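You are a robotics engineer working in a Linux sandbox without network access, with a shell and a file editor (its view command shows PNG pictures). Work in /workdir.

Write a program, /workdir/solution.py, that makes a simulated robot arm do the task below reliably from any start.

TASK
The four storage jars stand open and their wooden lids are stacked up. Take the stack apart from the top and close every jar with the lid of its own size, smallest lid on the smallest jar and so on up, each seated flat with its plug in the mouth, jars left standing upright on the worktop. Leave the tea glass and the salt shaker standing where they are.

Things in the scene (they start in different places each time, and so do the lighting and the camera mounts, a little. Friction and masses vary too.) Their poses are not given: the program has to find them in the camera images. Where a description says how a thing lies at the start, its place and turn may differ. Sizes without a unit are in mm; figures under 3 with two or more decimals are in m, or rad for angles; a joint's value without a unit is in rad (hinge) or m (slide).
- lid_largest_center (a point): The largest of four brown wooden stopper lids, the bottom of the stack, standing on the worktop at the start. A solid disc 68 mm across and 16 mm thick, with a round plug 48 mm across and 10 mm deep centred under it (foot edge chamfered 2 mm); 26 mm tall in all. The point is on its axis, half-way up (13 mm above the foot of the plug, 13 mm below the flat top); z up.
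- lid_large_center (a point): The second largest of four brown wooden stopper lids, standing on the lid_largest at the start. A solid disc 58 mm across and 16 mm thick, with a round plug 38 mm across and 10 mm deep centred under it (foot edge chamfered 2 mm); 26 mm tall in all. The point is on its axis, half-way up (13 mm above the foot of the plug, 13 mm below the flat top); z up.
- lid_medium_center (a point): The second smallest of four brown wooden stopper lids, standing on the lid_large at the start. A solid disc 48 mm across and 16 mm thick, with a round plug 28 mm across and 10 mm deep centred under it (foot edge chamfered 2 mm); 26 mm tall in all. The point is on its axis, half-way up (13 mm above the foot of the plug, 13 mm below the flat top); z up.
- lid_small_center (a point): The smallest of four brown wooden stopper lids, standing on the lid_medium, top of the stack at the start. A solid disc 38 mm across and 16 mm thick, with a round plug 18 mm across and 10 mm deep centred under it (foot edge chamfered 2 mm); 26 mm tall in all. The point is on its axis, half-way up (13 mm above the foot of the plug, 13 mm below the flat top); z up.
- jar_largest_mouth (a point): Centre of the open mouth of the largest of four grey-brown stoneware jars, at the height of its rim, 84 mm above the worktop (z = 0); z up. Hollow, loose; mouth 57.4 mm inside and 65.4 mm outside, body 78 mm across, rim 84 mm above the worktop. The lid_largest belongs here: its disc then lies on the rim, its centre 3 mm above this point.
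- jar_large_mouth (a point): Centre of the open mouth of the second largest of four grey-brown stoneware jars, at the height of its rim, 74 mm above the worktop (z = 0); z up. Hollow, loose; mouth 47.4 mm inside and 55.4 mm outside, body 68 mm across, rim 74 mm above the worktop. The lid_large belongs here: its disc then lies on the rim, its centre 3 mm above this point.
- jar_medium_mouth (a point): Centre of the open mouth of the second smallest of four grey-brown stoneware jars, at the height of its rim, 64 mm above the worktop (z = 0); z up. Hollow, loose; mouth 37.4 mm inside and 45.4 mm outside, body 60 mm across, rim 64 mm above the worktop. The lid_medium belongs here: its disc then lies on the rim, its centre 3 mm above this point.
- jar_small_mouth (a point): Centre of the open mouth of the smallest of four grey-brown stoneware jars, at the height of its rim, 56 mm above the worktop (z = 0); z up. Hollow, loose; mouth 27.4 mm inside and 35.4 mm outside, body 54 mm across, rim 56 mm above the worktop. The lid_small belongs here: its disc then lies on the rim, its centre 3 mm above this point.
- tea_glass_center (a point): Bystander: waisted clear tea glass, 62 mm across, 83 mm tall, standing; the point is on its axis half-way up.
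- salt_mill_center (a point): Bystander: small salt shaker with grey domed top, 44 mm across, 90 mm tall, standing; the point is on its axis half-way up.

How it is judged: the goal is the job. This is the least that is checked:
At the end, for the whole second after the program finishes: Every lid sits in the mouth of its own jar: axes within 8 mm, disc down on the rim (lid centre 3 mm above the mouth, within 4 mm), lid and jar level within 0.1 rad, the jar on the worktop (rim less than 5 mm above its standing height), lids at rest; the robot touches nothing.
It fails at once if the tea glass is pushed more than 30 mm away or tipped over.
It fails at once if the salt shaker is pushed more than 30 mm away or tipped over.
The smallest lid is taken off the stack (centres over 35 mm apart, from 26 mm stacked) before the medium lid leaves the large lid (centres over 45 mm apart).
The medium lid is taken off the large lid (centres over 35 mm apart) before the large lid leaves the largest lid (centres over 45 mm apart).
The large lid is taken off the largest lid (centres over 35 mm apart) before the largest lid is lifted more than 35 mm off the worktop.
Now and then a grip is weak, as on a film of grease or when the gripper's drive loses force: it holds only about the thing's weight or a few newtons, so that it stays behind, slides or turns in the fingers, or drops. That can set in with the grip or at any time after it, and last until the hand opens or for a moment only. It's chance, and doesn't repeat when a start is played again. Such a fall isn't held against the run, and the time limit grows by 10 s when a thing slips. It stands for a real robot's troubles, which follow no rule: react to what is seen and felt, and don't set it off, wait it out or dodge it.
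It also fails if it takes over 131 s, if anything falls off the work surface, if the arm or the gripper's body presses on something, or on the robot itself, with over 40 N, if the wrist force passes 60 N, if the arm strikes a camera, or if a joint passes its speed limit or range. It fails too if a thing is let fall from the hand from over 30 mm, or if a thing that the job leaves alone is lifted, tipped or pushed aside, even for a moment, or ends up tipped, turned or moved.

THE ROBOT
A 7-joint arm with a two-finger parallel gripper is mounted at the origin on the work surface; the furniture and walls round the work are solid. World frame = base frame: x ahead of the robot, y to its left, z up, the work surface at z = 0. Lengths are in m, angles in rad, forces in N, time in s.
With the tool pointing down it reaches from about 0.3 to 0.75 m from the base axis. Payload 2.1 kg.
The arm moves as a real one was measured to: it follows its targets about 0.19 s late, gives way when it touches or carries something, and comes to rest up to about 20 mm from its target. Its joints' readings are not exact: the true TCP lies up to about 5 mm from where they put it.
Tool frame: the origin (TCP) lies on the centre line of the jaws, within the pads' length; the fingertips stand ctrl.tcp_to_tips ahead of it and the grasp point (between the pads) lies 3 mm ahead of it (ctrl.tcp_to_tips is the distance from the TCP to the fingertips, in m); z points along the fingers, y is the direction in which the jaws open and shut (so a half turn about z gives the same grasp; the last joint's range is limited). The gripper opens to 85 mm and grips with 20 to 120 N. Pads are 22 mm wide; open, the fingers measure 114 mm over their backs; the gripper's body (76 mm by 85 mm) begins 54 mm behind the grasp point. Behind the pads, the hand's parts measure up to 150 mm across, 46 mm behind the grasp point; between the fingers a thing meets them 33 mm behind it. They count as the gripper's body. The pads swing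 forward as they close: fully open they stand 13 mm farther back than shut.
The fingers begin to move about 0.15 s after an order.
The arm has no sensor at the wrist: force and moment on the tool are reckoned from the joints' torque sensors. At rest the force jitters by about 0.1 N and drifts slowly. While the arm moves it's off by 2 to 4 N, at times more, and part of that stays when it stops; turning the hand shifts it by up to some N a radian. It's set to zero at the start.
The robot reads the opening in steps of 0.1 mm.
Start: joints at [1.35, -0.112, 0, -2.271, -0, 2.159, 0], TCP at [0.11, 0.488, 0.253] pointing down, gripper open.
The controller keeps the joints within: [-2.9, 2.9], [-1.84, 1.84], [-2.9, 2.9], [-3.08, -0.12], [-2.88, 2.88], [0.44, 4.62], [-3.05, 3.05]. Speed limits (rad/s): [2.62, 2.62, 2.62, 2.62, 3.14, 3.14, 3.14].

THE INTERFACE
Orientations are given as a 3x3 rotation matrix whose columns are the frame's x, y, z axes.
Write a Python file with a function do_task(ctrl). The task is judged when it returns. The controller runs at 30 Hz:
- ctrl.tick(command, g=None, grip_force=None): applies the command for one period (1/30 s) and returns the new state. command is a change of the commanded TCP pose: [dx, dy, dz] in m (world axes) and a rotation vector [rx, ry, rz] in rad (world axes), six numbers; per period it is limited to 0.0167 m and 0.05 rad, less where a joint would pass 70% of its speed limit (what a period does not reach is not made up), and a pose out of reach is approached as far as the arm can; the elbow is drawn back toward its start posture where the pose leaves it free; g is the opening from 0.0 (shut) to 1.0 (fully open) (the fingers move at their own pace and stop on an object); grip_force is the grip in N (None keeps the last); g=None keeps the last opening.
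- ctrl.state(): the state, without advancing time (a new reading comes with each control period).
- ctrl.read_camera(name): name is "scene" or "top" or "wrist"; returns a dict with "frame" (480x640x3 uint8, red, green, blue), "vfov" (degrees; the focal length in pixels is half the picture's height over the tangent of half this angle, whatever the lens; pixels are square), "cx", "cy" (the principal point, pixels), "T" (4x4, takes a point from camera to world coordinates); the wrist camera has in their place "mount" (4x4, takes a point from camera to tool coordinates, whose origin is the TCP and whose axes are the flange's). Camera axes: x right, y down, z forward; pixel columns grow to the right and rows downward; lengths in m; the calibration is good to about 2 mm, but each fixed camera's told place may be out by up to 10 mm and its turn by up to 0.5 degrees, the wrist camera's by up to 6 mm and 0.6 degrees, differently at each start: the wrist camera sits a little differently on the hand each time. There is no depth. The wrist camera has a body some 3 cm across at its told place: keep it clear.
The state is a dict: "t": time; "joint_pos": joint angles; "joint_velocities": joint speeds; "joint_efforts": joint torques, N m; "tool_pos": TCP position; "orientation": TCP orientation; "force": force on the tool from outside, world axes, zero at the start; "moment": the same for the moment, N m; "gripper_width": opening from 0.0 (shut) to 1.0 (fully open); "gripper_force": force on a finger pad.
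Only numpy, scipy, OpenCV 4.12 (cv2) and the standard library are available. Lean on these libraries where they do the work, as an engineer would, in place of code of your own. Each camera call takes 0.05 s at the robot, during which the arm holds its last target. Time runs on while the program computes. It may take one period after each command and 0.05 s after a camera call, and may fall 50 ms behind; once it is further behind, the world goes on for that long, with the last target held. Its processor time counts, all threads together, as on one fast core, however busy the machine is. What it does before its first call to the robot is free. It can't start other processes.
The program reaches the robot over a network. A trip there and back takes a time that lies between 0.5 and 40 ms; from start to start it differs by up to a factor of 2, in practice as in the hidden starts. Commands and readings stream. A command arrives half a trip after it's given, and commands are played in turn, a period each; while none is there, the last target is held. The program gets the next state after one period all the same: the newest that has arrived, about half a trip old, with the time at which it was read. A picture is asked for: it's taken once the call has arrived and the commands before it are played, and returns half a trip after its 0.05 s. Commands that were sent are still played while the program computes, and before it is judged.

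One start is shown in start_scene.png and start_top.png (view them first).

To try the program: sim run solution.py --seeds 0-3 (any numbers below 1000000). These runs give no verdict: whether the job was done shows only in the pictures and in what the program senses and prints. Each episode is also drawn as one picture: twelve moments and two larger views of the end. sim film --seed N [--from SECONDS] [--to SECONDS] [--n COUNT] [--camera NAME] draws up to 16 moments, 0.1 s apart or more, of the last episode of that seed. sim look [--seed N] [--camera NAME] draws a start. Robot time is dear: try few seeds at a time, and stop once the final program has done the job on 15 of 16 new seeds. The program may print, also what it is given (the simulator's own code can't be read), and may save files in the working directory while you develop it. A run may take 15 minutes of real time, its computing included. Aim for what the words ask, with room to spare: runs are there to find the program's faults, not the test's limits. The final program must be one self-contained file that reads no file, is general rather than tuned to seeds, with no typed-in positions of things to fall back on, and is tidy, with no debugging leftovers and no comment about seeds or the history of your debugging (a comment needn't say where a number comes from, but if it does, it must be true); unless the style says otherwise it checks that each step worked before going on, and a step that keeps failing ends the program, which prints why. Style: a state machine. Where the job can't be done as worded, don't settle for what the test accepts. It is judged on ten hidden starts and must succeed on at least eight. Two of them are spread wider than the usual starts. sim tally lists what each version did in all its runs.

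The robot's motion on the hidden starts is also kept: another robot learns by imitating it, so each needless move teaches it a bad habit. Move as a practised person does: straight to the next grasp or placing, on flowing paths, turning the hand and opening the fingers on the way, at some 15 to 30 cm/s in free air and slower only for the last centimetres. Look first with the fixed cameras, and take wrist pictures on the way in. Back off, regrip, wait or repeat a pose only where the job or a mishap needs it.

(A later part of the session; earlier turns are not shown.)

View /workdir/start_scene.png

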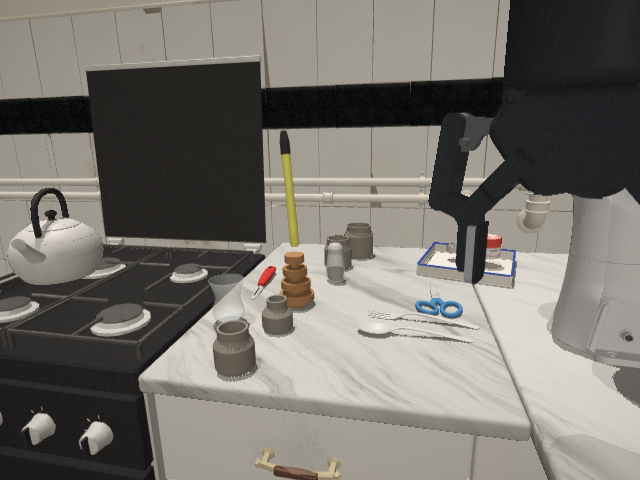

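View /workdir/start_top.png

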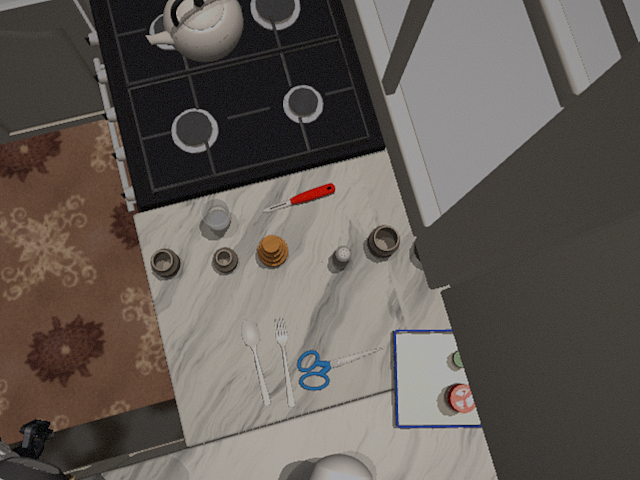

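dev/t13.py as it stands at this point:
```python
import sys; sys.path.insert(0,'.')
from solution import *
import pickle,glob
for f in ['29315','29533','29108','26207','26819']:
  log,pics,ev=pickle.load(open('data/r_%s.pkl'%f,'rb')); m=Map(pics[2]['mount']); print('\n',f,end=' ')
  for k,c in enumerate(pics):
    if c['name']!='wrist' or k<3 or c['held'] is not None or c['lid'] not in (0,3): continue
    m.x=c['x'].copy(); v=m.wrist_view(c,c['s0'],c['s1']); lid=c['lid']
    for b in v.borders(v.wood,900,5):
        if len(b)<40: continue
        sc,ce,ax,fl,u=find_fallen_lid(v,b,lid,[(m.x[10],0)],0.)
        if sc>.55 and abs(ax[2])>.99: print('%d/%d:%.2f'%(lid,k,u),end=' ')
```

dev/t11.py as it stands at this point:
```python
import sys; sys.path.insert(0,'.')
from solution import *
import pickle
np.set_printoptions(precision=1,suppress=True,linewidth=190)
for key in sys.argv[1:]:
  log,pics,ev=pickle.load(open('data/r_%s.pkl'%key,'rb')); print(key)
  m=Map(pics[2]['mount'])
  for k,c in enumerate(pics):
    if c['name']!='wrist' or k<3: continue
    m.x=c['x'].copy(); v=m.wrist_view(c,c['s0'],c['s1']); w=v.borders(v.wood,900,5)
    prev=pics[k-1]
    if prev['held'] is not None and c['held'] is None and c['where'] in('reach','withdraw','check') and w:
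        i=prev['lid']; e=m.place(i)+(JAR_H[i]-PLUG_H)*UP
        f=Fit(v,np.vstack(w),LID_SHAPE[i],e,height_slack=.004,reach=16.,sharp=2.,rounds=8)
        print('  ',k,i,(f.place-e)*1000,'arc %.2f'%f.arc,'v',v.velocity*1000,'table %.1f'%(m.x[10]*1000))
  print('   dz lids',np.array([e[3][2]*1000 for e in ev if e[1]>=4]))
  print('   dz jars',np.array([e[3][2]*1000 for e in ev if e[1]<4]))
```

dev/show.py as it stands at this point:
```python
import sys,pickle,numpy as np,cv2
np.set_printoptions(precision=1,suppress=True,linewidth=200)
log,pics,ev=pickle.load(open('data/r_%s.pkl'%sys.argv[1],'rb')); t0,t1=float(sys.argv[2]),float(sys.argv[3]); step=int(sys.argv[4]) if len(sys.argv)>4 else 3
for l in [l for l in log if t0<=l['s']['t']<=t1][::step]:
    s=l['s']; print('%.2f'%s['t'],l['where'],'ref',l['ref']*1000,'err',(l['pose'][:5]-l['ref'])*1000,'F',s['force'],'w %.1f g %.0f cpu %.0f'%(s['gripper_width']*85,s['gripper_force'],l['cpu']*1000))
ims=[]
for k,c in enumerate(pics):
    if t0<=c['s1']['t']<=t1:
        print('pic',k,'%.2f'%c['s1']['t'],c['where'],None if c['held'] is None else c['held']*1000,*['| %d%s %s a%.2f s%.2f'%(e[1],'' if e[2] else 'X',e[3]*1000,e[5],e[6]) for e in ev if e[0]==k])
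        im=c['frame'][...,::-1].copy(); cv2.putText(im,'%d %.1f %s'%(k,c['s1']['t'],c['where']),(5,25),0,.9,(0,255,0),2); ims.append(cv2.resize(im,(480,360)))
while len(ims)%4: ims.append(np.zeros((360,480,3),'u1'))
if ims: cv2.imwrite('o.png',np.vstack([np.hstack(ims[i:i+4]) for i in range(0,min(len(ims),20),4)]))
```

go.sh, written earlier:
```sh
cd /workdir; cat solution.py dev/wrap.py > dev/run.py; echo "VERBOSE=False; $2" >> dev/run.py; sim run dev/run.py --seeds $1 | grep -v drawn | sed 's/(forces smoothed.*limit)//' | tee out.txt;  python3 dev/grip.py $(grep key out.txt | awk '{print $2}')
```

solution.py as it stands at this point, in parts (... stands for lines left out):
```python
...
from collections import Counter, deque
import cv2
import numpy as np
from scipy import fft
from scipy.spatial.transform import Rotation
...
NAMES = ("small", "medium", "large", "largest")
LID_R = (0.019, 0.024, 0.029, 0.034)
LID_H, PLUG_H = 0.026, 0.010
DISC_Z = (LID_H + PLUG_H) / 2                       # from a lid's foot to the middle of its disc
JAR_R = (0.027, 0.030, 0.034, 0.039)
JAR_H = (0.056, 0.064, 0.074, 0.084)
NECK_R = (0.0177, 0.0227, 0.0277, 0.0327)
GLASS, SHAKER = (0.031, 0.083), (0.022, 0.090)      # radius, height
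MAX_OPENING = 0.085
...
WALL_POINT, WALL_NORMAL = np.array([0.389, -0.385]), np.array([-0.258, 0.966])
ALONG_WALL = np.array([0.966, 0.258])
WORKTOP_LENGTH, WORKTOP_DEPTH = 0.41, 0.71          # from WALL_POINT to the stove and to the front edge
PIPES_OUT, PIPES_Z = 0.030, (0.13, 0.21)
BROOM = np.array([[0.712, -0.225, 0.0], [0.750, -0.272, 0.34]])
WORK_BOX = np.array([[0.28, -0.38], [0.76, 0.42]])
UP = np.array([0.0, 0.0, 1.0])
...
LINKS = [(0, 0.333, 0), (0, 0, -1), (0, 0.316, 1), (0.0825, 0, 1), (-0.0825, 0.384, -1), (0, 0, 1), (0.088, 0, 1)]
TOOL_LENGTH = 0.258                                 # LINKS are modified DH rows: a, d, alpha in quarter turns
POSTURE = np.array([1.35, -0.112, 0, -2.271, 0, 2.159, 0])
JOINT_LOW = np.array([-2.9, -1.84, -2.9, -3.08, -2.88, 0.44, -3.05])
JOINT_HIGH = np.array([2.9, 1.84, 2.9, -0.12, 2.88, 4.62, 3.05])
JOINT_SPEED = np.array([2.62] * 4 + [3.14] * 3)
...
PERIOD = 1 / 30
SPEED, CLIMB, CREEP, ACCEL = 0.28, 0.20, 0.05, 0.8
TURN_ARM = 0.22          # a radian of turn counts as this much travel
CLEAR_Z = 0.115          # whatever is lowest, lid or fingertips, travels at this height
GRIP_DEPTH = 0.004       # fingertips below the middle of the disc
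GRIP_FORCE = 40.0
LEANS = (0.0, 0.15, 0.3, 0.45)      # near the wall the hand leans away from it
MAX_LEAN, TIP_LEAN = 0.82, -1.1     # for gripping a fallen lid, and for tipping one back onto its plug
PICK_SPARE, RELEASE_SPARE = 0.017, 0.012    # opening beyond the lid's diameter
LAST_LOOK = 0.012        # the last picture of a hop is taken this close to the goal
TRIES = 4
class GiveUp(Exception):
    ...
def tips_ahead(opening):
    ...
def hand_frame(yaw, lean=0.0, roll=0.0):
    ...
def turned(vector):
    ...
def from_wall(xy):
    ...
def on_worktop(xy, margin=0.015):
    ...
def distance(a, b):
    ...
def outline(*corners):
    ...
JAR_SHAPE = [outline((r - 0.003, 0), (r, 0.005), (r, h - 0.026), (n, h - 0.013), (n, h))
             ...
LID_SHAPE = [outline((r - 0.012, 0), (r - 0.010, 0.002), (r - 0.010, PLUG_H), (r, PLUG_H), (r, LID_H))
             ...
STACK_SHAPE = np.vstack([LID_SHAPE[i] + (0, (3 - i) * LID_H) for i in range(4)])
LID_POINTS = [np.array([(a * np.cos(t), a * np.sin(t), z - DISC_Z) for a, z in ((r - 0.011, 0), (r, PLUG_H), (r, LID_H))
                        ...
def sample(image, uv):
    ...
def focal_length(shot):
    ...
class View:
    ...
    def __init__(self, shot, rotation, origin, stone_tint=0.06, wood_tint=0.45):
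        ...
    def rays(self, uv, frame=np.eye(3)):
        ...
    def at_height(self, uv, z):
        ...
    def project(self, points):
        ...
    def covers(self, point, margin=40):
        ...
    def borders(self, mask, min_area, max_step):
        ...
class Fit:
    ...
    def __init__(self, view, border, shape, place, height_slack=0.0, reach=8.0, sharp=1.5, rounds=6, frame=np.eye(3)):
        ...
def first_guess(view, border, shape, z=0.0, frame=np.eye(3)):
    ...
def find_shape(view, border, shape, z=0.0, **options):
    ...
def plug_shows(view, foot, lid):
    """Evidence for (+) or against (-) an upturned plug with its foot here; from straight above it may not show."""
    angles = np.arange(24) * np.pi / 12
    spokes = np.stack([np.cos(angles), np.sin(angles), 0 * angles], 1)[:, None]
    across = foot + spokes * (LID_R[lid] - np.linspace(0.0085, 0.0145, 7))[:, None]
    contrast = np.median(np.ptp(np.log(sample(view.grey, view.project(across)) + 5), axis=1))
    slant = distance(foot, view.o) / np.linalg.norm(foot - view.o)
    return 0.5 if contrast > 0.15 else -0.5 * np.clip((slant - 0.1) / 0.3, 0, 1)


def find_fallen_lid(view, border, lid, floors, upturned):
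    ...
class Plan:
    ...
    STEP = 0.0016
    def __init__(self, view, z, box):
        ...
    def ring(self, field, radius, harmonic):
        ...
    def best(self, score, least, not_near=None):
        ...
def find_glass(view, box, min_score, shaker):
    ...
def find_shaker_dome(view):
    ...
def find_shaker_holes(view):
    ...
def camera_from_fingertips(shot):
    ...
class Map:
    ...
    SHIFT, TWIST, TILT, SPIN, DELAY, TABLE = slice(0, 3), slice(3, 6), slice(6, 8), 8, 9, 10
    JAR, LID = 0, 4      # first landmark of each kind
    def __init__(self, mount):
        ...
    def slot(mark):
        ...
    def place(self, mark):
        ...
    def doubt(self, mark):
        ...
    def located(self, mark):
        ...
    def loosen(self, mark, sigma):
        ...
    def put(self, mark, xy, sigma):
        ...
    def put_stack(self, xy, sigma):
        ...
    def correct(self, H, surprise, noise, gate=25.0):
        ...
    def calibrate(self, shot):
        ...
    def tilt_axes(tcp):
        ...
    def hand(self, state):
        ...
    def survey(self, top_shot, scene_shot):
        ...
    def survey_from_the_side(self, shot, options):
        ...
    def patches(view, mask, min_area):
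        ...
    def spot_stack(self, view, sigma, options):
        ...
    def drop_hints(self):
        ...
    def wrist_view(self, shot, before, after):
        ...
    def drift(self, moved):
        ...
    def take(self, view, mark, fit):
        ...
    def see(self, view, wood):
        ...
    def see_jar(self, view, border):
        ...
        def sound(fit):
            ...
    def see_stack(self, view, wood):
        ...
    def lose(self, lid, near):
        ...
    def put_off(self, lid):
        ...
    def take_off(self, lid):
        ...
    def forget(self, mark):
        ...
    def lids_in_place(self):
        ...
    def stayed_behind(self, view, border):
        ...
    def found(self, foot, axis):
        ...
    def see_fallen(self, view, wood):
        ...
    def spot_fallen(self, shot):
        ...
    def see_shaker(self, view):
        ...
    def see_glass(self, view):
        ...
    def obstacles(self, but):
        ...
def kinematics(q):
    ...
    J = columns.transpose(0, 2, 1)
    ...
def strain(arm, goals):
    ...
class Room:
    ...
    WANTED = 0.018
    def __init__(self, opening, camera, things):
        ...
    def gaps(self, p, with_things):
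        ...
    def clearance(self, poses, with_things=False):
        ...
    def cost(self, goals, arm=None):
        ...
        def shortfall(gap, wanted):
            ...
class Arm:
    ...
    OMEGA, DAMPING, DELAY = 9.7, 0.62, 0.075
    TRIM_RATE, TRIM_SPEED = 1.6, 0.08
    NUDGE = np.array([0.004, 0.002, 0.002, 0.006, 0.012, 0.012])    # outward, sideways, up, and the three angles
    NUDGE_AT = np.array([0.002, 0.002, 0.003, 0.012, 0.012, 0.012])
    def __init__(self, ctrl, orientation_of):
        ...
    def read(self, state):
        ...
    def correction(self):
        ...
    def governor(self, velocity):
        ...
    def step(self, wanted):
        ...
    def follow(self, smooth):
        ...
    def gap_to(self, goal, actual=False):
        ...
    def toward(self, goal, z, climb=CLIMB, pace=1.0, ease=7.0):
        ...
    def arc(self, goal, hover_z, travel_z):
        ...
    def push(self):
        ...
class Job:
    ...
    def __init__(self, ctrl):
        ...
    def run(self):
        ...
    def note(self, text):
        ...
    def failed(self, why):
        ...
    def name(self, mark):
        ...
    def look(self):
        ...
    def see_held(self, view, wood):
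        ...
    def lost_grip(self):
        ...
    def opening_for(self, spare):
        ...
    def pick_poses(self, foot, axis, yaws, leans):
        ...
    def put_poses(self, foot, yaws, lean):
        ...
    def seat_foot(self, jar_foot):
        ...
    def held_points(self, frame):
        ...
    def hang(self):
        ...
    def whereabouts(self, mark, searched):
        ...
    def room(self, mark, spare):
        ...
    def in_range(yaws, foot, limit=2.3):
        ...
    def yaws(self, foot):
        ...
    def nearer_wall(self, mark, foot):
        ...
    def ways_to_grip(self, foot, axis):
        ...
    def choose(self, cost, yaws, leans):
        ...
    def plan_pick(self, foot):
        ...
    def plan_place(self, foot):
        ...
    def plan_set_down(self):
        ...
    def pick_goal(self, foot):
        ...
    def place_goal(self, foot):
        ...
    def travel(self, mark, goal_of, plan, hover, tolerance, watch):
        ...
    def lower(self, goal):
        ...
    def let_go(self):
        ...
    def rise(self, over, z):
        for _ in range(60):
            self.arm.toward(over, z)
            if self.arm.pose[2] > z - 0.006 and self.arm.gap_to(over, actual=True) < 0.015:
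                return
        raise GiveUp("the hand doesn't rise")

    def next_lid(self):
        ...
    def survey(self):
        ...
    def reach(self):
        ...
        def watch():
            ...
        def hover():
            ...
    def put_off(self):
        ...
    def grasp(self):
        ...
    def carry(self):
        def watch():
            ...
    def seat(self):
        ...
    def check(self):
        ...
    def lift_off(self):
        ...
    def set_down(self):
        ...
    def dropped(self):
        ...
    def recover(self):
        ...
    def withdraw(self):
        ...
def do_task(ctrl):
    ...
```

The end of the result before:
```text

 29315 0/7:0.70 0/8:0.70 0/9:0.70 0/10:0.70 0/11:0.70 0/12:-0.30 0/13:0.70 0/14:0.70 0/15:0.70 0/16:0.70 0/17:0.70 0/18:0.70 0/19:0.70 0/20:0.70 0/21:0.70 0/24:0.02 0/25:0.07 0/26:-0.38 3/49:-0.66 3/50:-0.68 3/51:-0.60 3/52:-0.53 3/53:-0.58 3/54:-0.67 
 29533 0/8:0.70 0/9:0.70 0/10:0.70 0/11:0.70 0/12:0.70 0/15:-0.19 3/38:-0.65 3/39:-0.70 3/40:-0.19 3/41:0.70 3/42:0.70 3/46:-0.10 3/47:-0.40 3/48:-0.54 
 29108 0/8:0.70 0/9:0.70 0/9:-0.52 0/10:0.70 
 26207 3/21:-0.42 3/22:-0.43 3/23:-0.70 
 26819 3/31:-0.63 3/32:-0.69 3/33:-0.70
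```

```bash
cd /workdir && python3 - <<'E'
s=open('solution.py').read()
def rep(a,b):
    global s
    assert s.count(a)==1,(s.count(a),a); s=s.replace(a,b)
rep("    return 0.5 if contrast > 0.15 else -0.5 * np.clip((slant - 0.1) / 0.3, 0, 1)","    return 0.5 * np.clip((contrast - 0.09) / 0.05, -np.clip((slant - 0.1) / 0.3, 0, 1), 1)")
rep("        for _ in range(60):\n            self.arm.toward(over, z)","        for _ in range(120):\n            self.arm.toward(over, z)")
open('solution.py','w').write(s)
E
python3 dev/t13.py; echo; bash dev/go.sh 100,104; python3 dev/t11.py $(grep key out.txt | awk '{print $2}'); python3 dev/show.py 26207 9 12 2 | cut -c1-160
```

View /workdir/o.png

```text

 29315 0/7:0.70 0/8:0.70 0/9:0.70 0/10:0.70 0/11:0.70 0/12:0.33 0/13:0.70 0/14:0.70 0/15:0.70 0/16:0.70 0/17:0.70 0/18:0.70 0/19:0.70 0/20:0.70 0/21:0.70 0/24:0.02 0/25:0.07 0/26:-0.35 3/49:-0.63 3/50:-0.60 3/51:-0.45 3/52:-0.53 3/53:-0.53 3/54:-0.42 
 29533 0/8:0.70 0/9:0.70 0/10:0.70 0/11:0.70 0/12:0.70 0/15:-0.19 3/38:-0.47 3/39:-0.57 3/40:0.26 3/41:0.70 3/42:0.70 3/46:-0.10 3/47:-0.40 3/48:-0.53 
 29108 0/8:0.70 0/9:0.70 0/9:-0.52 0/10:0.70 
 26207 3/21:-0.42 3/22:-0.43 3/23:-0.43 
 26819 3/31:-0.49 3/32:-0.60 3/33:-0.42 
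seed 100: ran (32.74 s, 0.09 s of it while the program computed)
  peaks : {'wrist_N': 7.1, 'joint_speed': 0.33}
  printed:
     10.4 s  small jar closed
     17.4 s  medium jar closed
     23.4 s  large jar closed
     30.8 s  largest jar closed
    cal [-1.9, -0.4, 0.3, 1.8, -6.0, -0.3, 4.5, -5.5, -38.7, -65.8, 1.1] wall [667, 181, 288, 537, 73]
    key 26207
seed 104: ran (31.28 s, 0.06 s of it while the program computed)
  peaks : {'wrist_N': 6.93, 'joint_speed': 0.39}
  printed:
      8.6 s  small jar closed
     15.0 s  medium jar closed
     21.7 s  large jar closed
     29.4 s  largest jar closed
    cal [-1.4, -1.6, 2.1, 1.2, -2.3, -0.2, 1.5, -2.2, -32.6, -53.3, -0.0] wall [365, 110, 555, 607, 173]
    key 26731
2 run
26207 
   5.8c:36.0/40 
   14.7c:46.1/41 15.0c:46.7/21 15.0c:47.1/6 15.1c:45.9/44 
   20.1c:56.1/42 20.3c:56.2/35 20.3c:56.5/22 20.4c:56.6/17 
   26.3c:65.9/45
26731 
   5.3c:36.0/40 
   11.5c:46.1/41 
   17.8c:56.0/42 
   25.1c:65.9/44
26207
   11 0 [-0.7  2.8  2.6] arc 0.67 v [-2.3 -1.4 -1.3] table 0.8
   16 1 [1.2 0.7 3.8] arc 0.67 v [-2.3 -0.2 -5.4] table -2.3
   21 2 [-1.7  2.2  2.8] arc 0.79 v [ 1.3 -1.4  1. ] table -1.6
   26 3 [-1.5  1.5  1.8] arc 0.75 v [ 3.  -2.3  0.9] table 0.2
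   dz lids [ 4.   3.8  5.3  3.1  4.1  2.5 -3.4 -1.7  1.7 -0.2 -1.4 -2.9 -0.8 -5.9  2.1  0.6  0.6 -5.1  1.8]
   dz jars [-10.3  -8.1  -2.5  -0.4   4.2  -2.7   3.9  -1.5   4.1  -1.6   2.7  -2.6  -3.1   1.6   1.3   4.5   1.9  -8.2   2.    3.7  -2.5   5.    2.6]
26731
   11 0 [ 0.5 -0.2 -1.5] arc 0.75 v [-0.9 -0.5 -1.8] table 0.1
   20 1 [-0.1  0.8 -0.3] arc 0.75 v [ 0.7  1.9 -1. ] table 0.0
   29 2 [ 1.  -0.3  0.2] arc 0.67 v [ 0.1 -3.  -1.2] table 0.4
   34 3 [-0.6  0.4 -0.3] arc 0.75 v [ 0.5 -0.8 -0. ] table -0.2
   dz lids [ 2.4  2.3 -0.2  2.   1.   1.6 -0.1 -0.2  0.7  0.7 -0.5  1.6 -0.2  0.2 -0.2  0.3]
   dz jars [-4.   2.5  0.9  0.8 -0.1  1.3  0.6 -1.7 -1.6 -1.  -0.3 -1.8  0.7 -1.2 -1.  -1.2  0.7 -1.8 -0.9  0.3  1.  -1.7 -0.   0.6]
9.03 carry ref [  477.4   341.5   104.4 -1280.    450. ] err [-6.8 -6.4 35.4 25.3 -1.5] F [-1.5  7.1  1.1] w 36.0 g 40 cpu 38
9.09 carry ref [  477.6   341.    101.8 -1280.    450. ] err [-2.4 -4.2 19.8 21.9  7.8] F [-3.2  5.6 -0.9] w 36.0 g 40 cpu 2
9.16 carry ref [  477.7   340.7   100.  -1280.    450. ] err [-1.8 -4.1 13.8 21.7 11.8] F [-2.6  6.  -1.5] w 36.0 g 40 cpu 2
9.22 carry ref [  477.7   340.5    98.8 -1280.    450. ] err [-1.  -3.1  9.  20.7 11.5] F [-2.8  4.7  1.2] w 36.0 g 40 cpu 3
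9.29 seat ref [  477.7   340.5    95.4 -1280.    450. ] err [ 0.2 -1.7  7.6 19.   8. ] F [-3.5  4.1 -0.5] w 36.0 g 40 cpu 2
9.36 seat ref [  477.7   340.4    92.1 -1280.    450. ] err [ 1.2 -0.8  8.1 17.2  6.1] F [-2.9  6.  -1.3] w 36.0 g 40 cpu 3
9.43 seat ref [  477.7   340.4    88.8 -1280.    450. ] err [ 1.9 -0.4 10.  15.1  5.5] F [-3.   4.8 -0.2] w 36.0 g 40 cpu 1
9.49 seat ref [  477.7   340.4    85.4 -1280.    450. ] err [ 2.2 -0.1 12.9 12.7  5.6] F [-2.6  5.2 -0.8] w 36.0 g 40 cpu 3
9.56 seat ref [  477.7   340.4    82.1 -1280.    450. ] err [ 2.1  0.2 15.8 10.2  5.7] F [-2.9  5.3  0.4] w 36.0 g 40 cpu 4
9.62 seat ref [  477.7   340.4    78.8 -1280.    450. ] err [ 1.5  0.3 17.8  8.2  5.4] F [-2.6  5.1  0.5] w 36.0 g 40 cpu 2
9.69 seat ref [  477.7   340.4    76.  -1280.    450. ] err [ 0.6  0.2 18.1  6.8  4.8] F [-3.1  6.2 -0.2] w 36.0 g 40 cpu 6
9.76 seat ref [  477.7   340.4    74.6 -1280.    450. ] err [-0.2 -0.2 16.   6.1  4.3] F [-2.9  6.3 -0.5] w 36.0 g 40 cpu 4
9.82 seat ref [  477.7   340.4    73.8 -1280.    450. ] err [-0.6 -0.7 12.7  5.7  4.1] F [-3.6  6.1 -0. ] w 36.0 g 40 cpu 4
9.89 seat ref [  477.7   340.4    73.4 -1280.    450. ] err [-0.4 -1.2  9.   5.5  4.1] F [-2.7  5.2  0.6] w 36.0 g 40 cpu 3
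9.96 seat ref [  477.7   340.4    73.2 -1280.    450. ] err [-0.1 -1.6  5.5  5.2  3.8] F [-4.3  6.   0.6] w 36.0 g 40 cpu 4
10.03 seat ref [  477.7   340.4    73.7 -1280.    450. ] err [-0.  -2.   2.9  4.4  5.1] F [-3.2  4.   2.2] w 36.0 g 40 cpu 3
10.09 seat ref [  477.7   340.4    74.4 -1280.    450. ] err [ 0.3 -1.7  2.4  2.6  6.1] F [-3.2  4.2  1.2] w 36.0 g 40 cpu 3
10.16 seat ref [  477.7   340.4    74.9 -1280.    450. ] err [ 0.4 -1.5  1.9  0.7  6.5] F [-3.4  3.9  1.4] w 36.0 g 40 cpu 3
10.22 seat ref [  477.7   340.4    75.1 -1280.    450. ] err [ 0.4 -1.3  1.6 -1.4  6.4] F [-3.9  5.7 -0.5] w 43.2 g 0 cpu 0
10.29 check ref [  477.7   340.4    79.4 -1280.    450. ] err [ 0.3 -0.4 -3.2 -3.9  3.8] F [-2.3  5.6  0.1] w 49.8 g 0 cpu 3
10.36 check ref [  477.7   340.4    88.9 -1280.    450. ] err [  0.1   0.2 -13.3  -6.3   2. ] F [-3.5  6.5  0.7] w 50.0 g 0 cpu 2
10.51 reach ref [  477.7   340.4   102.3 -1280.    450. ] err [ -0.2   0.2 -27.  -13.1   3.3] F [-2.4  5.4  0.9] w 50.0 g 0 cpu 3
10.57 reach ref [  477.7   340.4   115.4 -1280.    450. ] err [ -0.2   0.1 -40.  -14.8   3.8] F [-3.1  4.9  0.6] w 50.0 g 0 cpu 3
10.64 reach ref [  477.8   337.2   125.1 -1280.    449.2] err [  0.2   3.6 -49.  -15.6   4. ] F [-2.8  5.7 -2.1] w 50.0 g 0 cpu 1
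10.71 reach ref [  477.8   329.7   130.7 -1280.    447.4] err [  1.3  12.4 -51.6 -14.5   1.4] F [-2.   4.8 -2.7] w 50.0 g 0 cpu 1
10.78 reach ref [  478.    318.    134.  -1280.    444.6] err [  2.9  25.4 -48.  -13.2  -0.4] F [-3.1  6.  -2.6] w 50.0 g 0 cpu 4
10.84 reach ref [  478.1   302.    136.  -1280.    440.7] err [  4.2  41.3 -39.4 -12.3   2. ] F [-3.7  7.6 -0.7] w 50.0 g 0 cpu 1
10.91 reach ref [  478.3   283.4   137.1 -1280.    436.2] err [  5.4  58.1 -28.  -11.9   8.2] F [-3.9  6.5 -0.2] w 50.0 g 0 cpu 2
10.97 reach ref [  478.5   264.7   137.8 -1280.    431.7] err [  6.8  72.7 -16.6 -11.5  14.2] F [-2.2  7.   1.2] w 50.0 g 0 cpu 1
11.04 reach ref [  478.7   246.1   138.1 -1280.    427.2] err [  7.8  83.6  -7.3 -10.6  19.8] F [-2.7  6.9  0.7] w 57.1 g 0 cpu 4
11.11 reach ref [  478.9   227.5   138.1 -1280.    422.7] err [ 7.7 88.7 -0.6 -9.5 29.8] F [-2.5  7.6  0.1] w 64.7 g 0 cpu 4
11.18 reach ref [  479.1   208.8   138.1 -1280.    418.1] err [ 7.1 89.8  3.3 -8.7 38.2] F [-2.3  6.4 -0.4] w 65.0 g 0 cpu 3
11.24 reach ref [  479.3   190.2   138.1 -1280.    413.6] err [ 7.3 89.3  4.6 -8.9 39.3] F [-2.5  6.  -0. ] w 65.0 g 0 cpu 4
11.31 reach ref [  479.5   171.5   138.1 -1280.    409.1] err [  7.9  87.5   3.7 -10.5  34.8] F [-2.5  6.1 -0.3] w 65.0 g 0 cpu 3
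11.38 reach ref [  479.7   152.9   138.1 -1280.    404.6] err [  8.2  85.3   1.7 -13.8  27.4] F [-2.   5.6  0.1] w 65.0 g 0 cpu 4
11.44 reach ref [  479.9   134.3   138.1 -1280.    400.1] err [  8.   83.   -0.5 -17.   20.6] F [-2.6  6.4 -0.5] w 65.0 g 0 cpu 4
11.51 reach ref [  480.    115.6   138.1 -1280.    395.6] err [  7.4  81.   -1.9 -18.5  18.1] F [-3.   6.6 -0.4] w 65.0 g 0 cpu 4
11.57 reach ref [  480.2    97.    138.1 -1280.    391. ] err [  6.4  79.7  -2.2 -18.9  19.3] F [-1.2  5.9 -0.7] w 65.0 g 0 cpu 6
11.64 reach ref [  480.4    78.4   138.1 -1280.    386.5] err [  5.2  79.3  -1.6 -18.7  22.4] F [-3.5  6.  -1. ] w 65.0 g 0 cpu 2
11.71 reach ref [  480.6    59.7   138.1 -1280.    382. ] err [  3.8  80.   -0.6 -18.1  24.5] F [-2.2  6.4 -0.3] w 65.0 g 0 cpu 4
11.78 reach ref [  480.8    41.1   138.1 -1280.    377.5] err [  2.5  81.2   0.4 -17.3  24.4] F [-2.3  7.2  0.7] w 65.0 g 0 cpu 4
11.84 reach ref [  481.     22.4   138.1 -1280.    373. ] err [  1.6  81.8   1.  -16.4  22.7] F [-2.3  5.8  0.6] w 65.0 g 0 cpu 6
11.91 reach ref [  481.2     3.8   138.1 -1280.    368.5] err [  1.2  81.5   1.3 -15.9  20.9] F [-2.6  6.9 -1.1] w 65.0 g 0 cpu 6
11.97 reach ref [  481.4   -14.8   138.1 -1280.    364. ] err [  0.9  80.4   1.2 -15.8  19.8] F [-2.9  6.  -0.3] w 65.0 g 0 cpu 3
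pic 11 10.44 check None | 0 [0.  1.2 2.7] a0.83 s0.77
```

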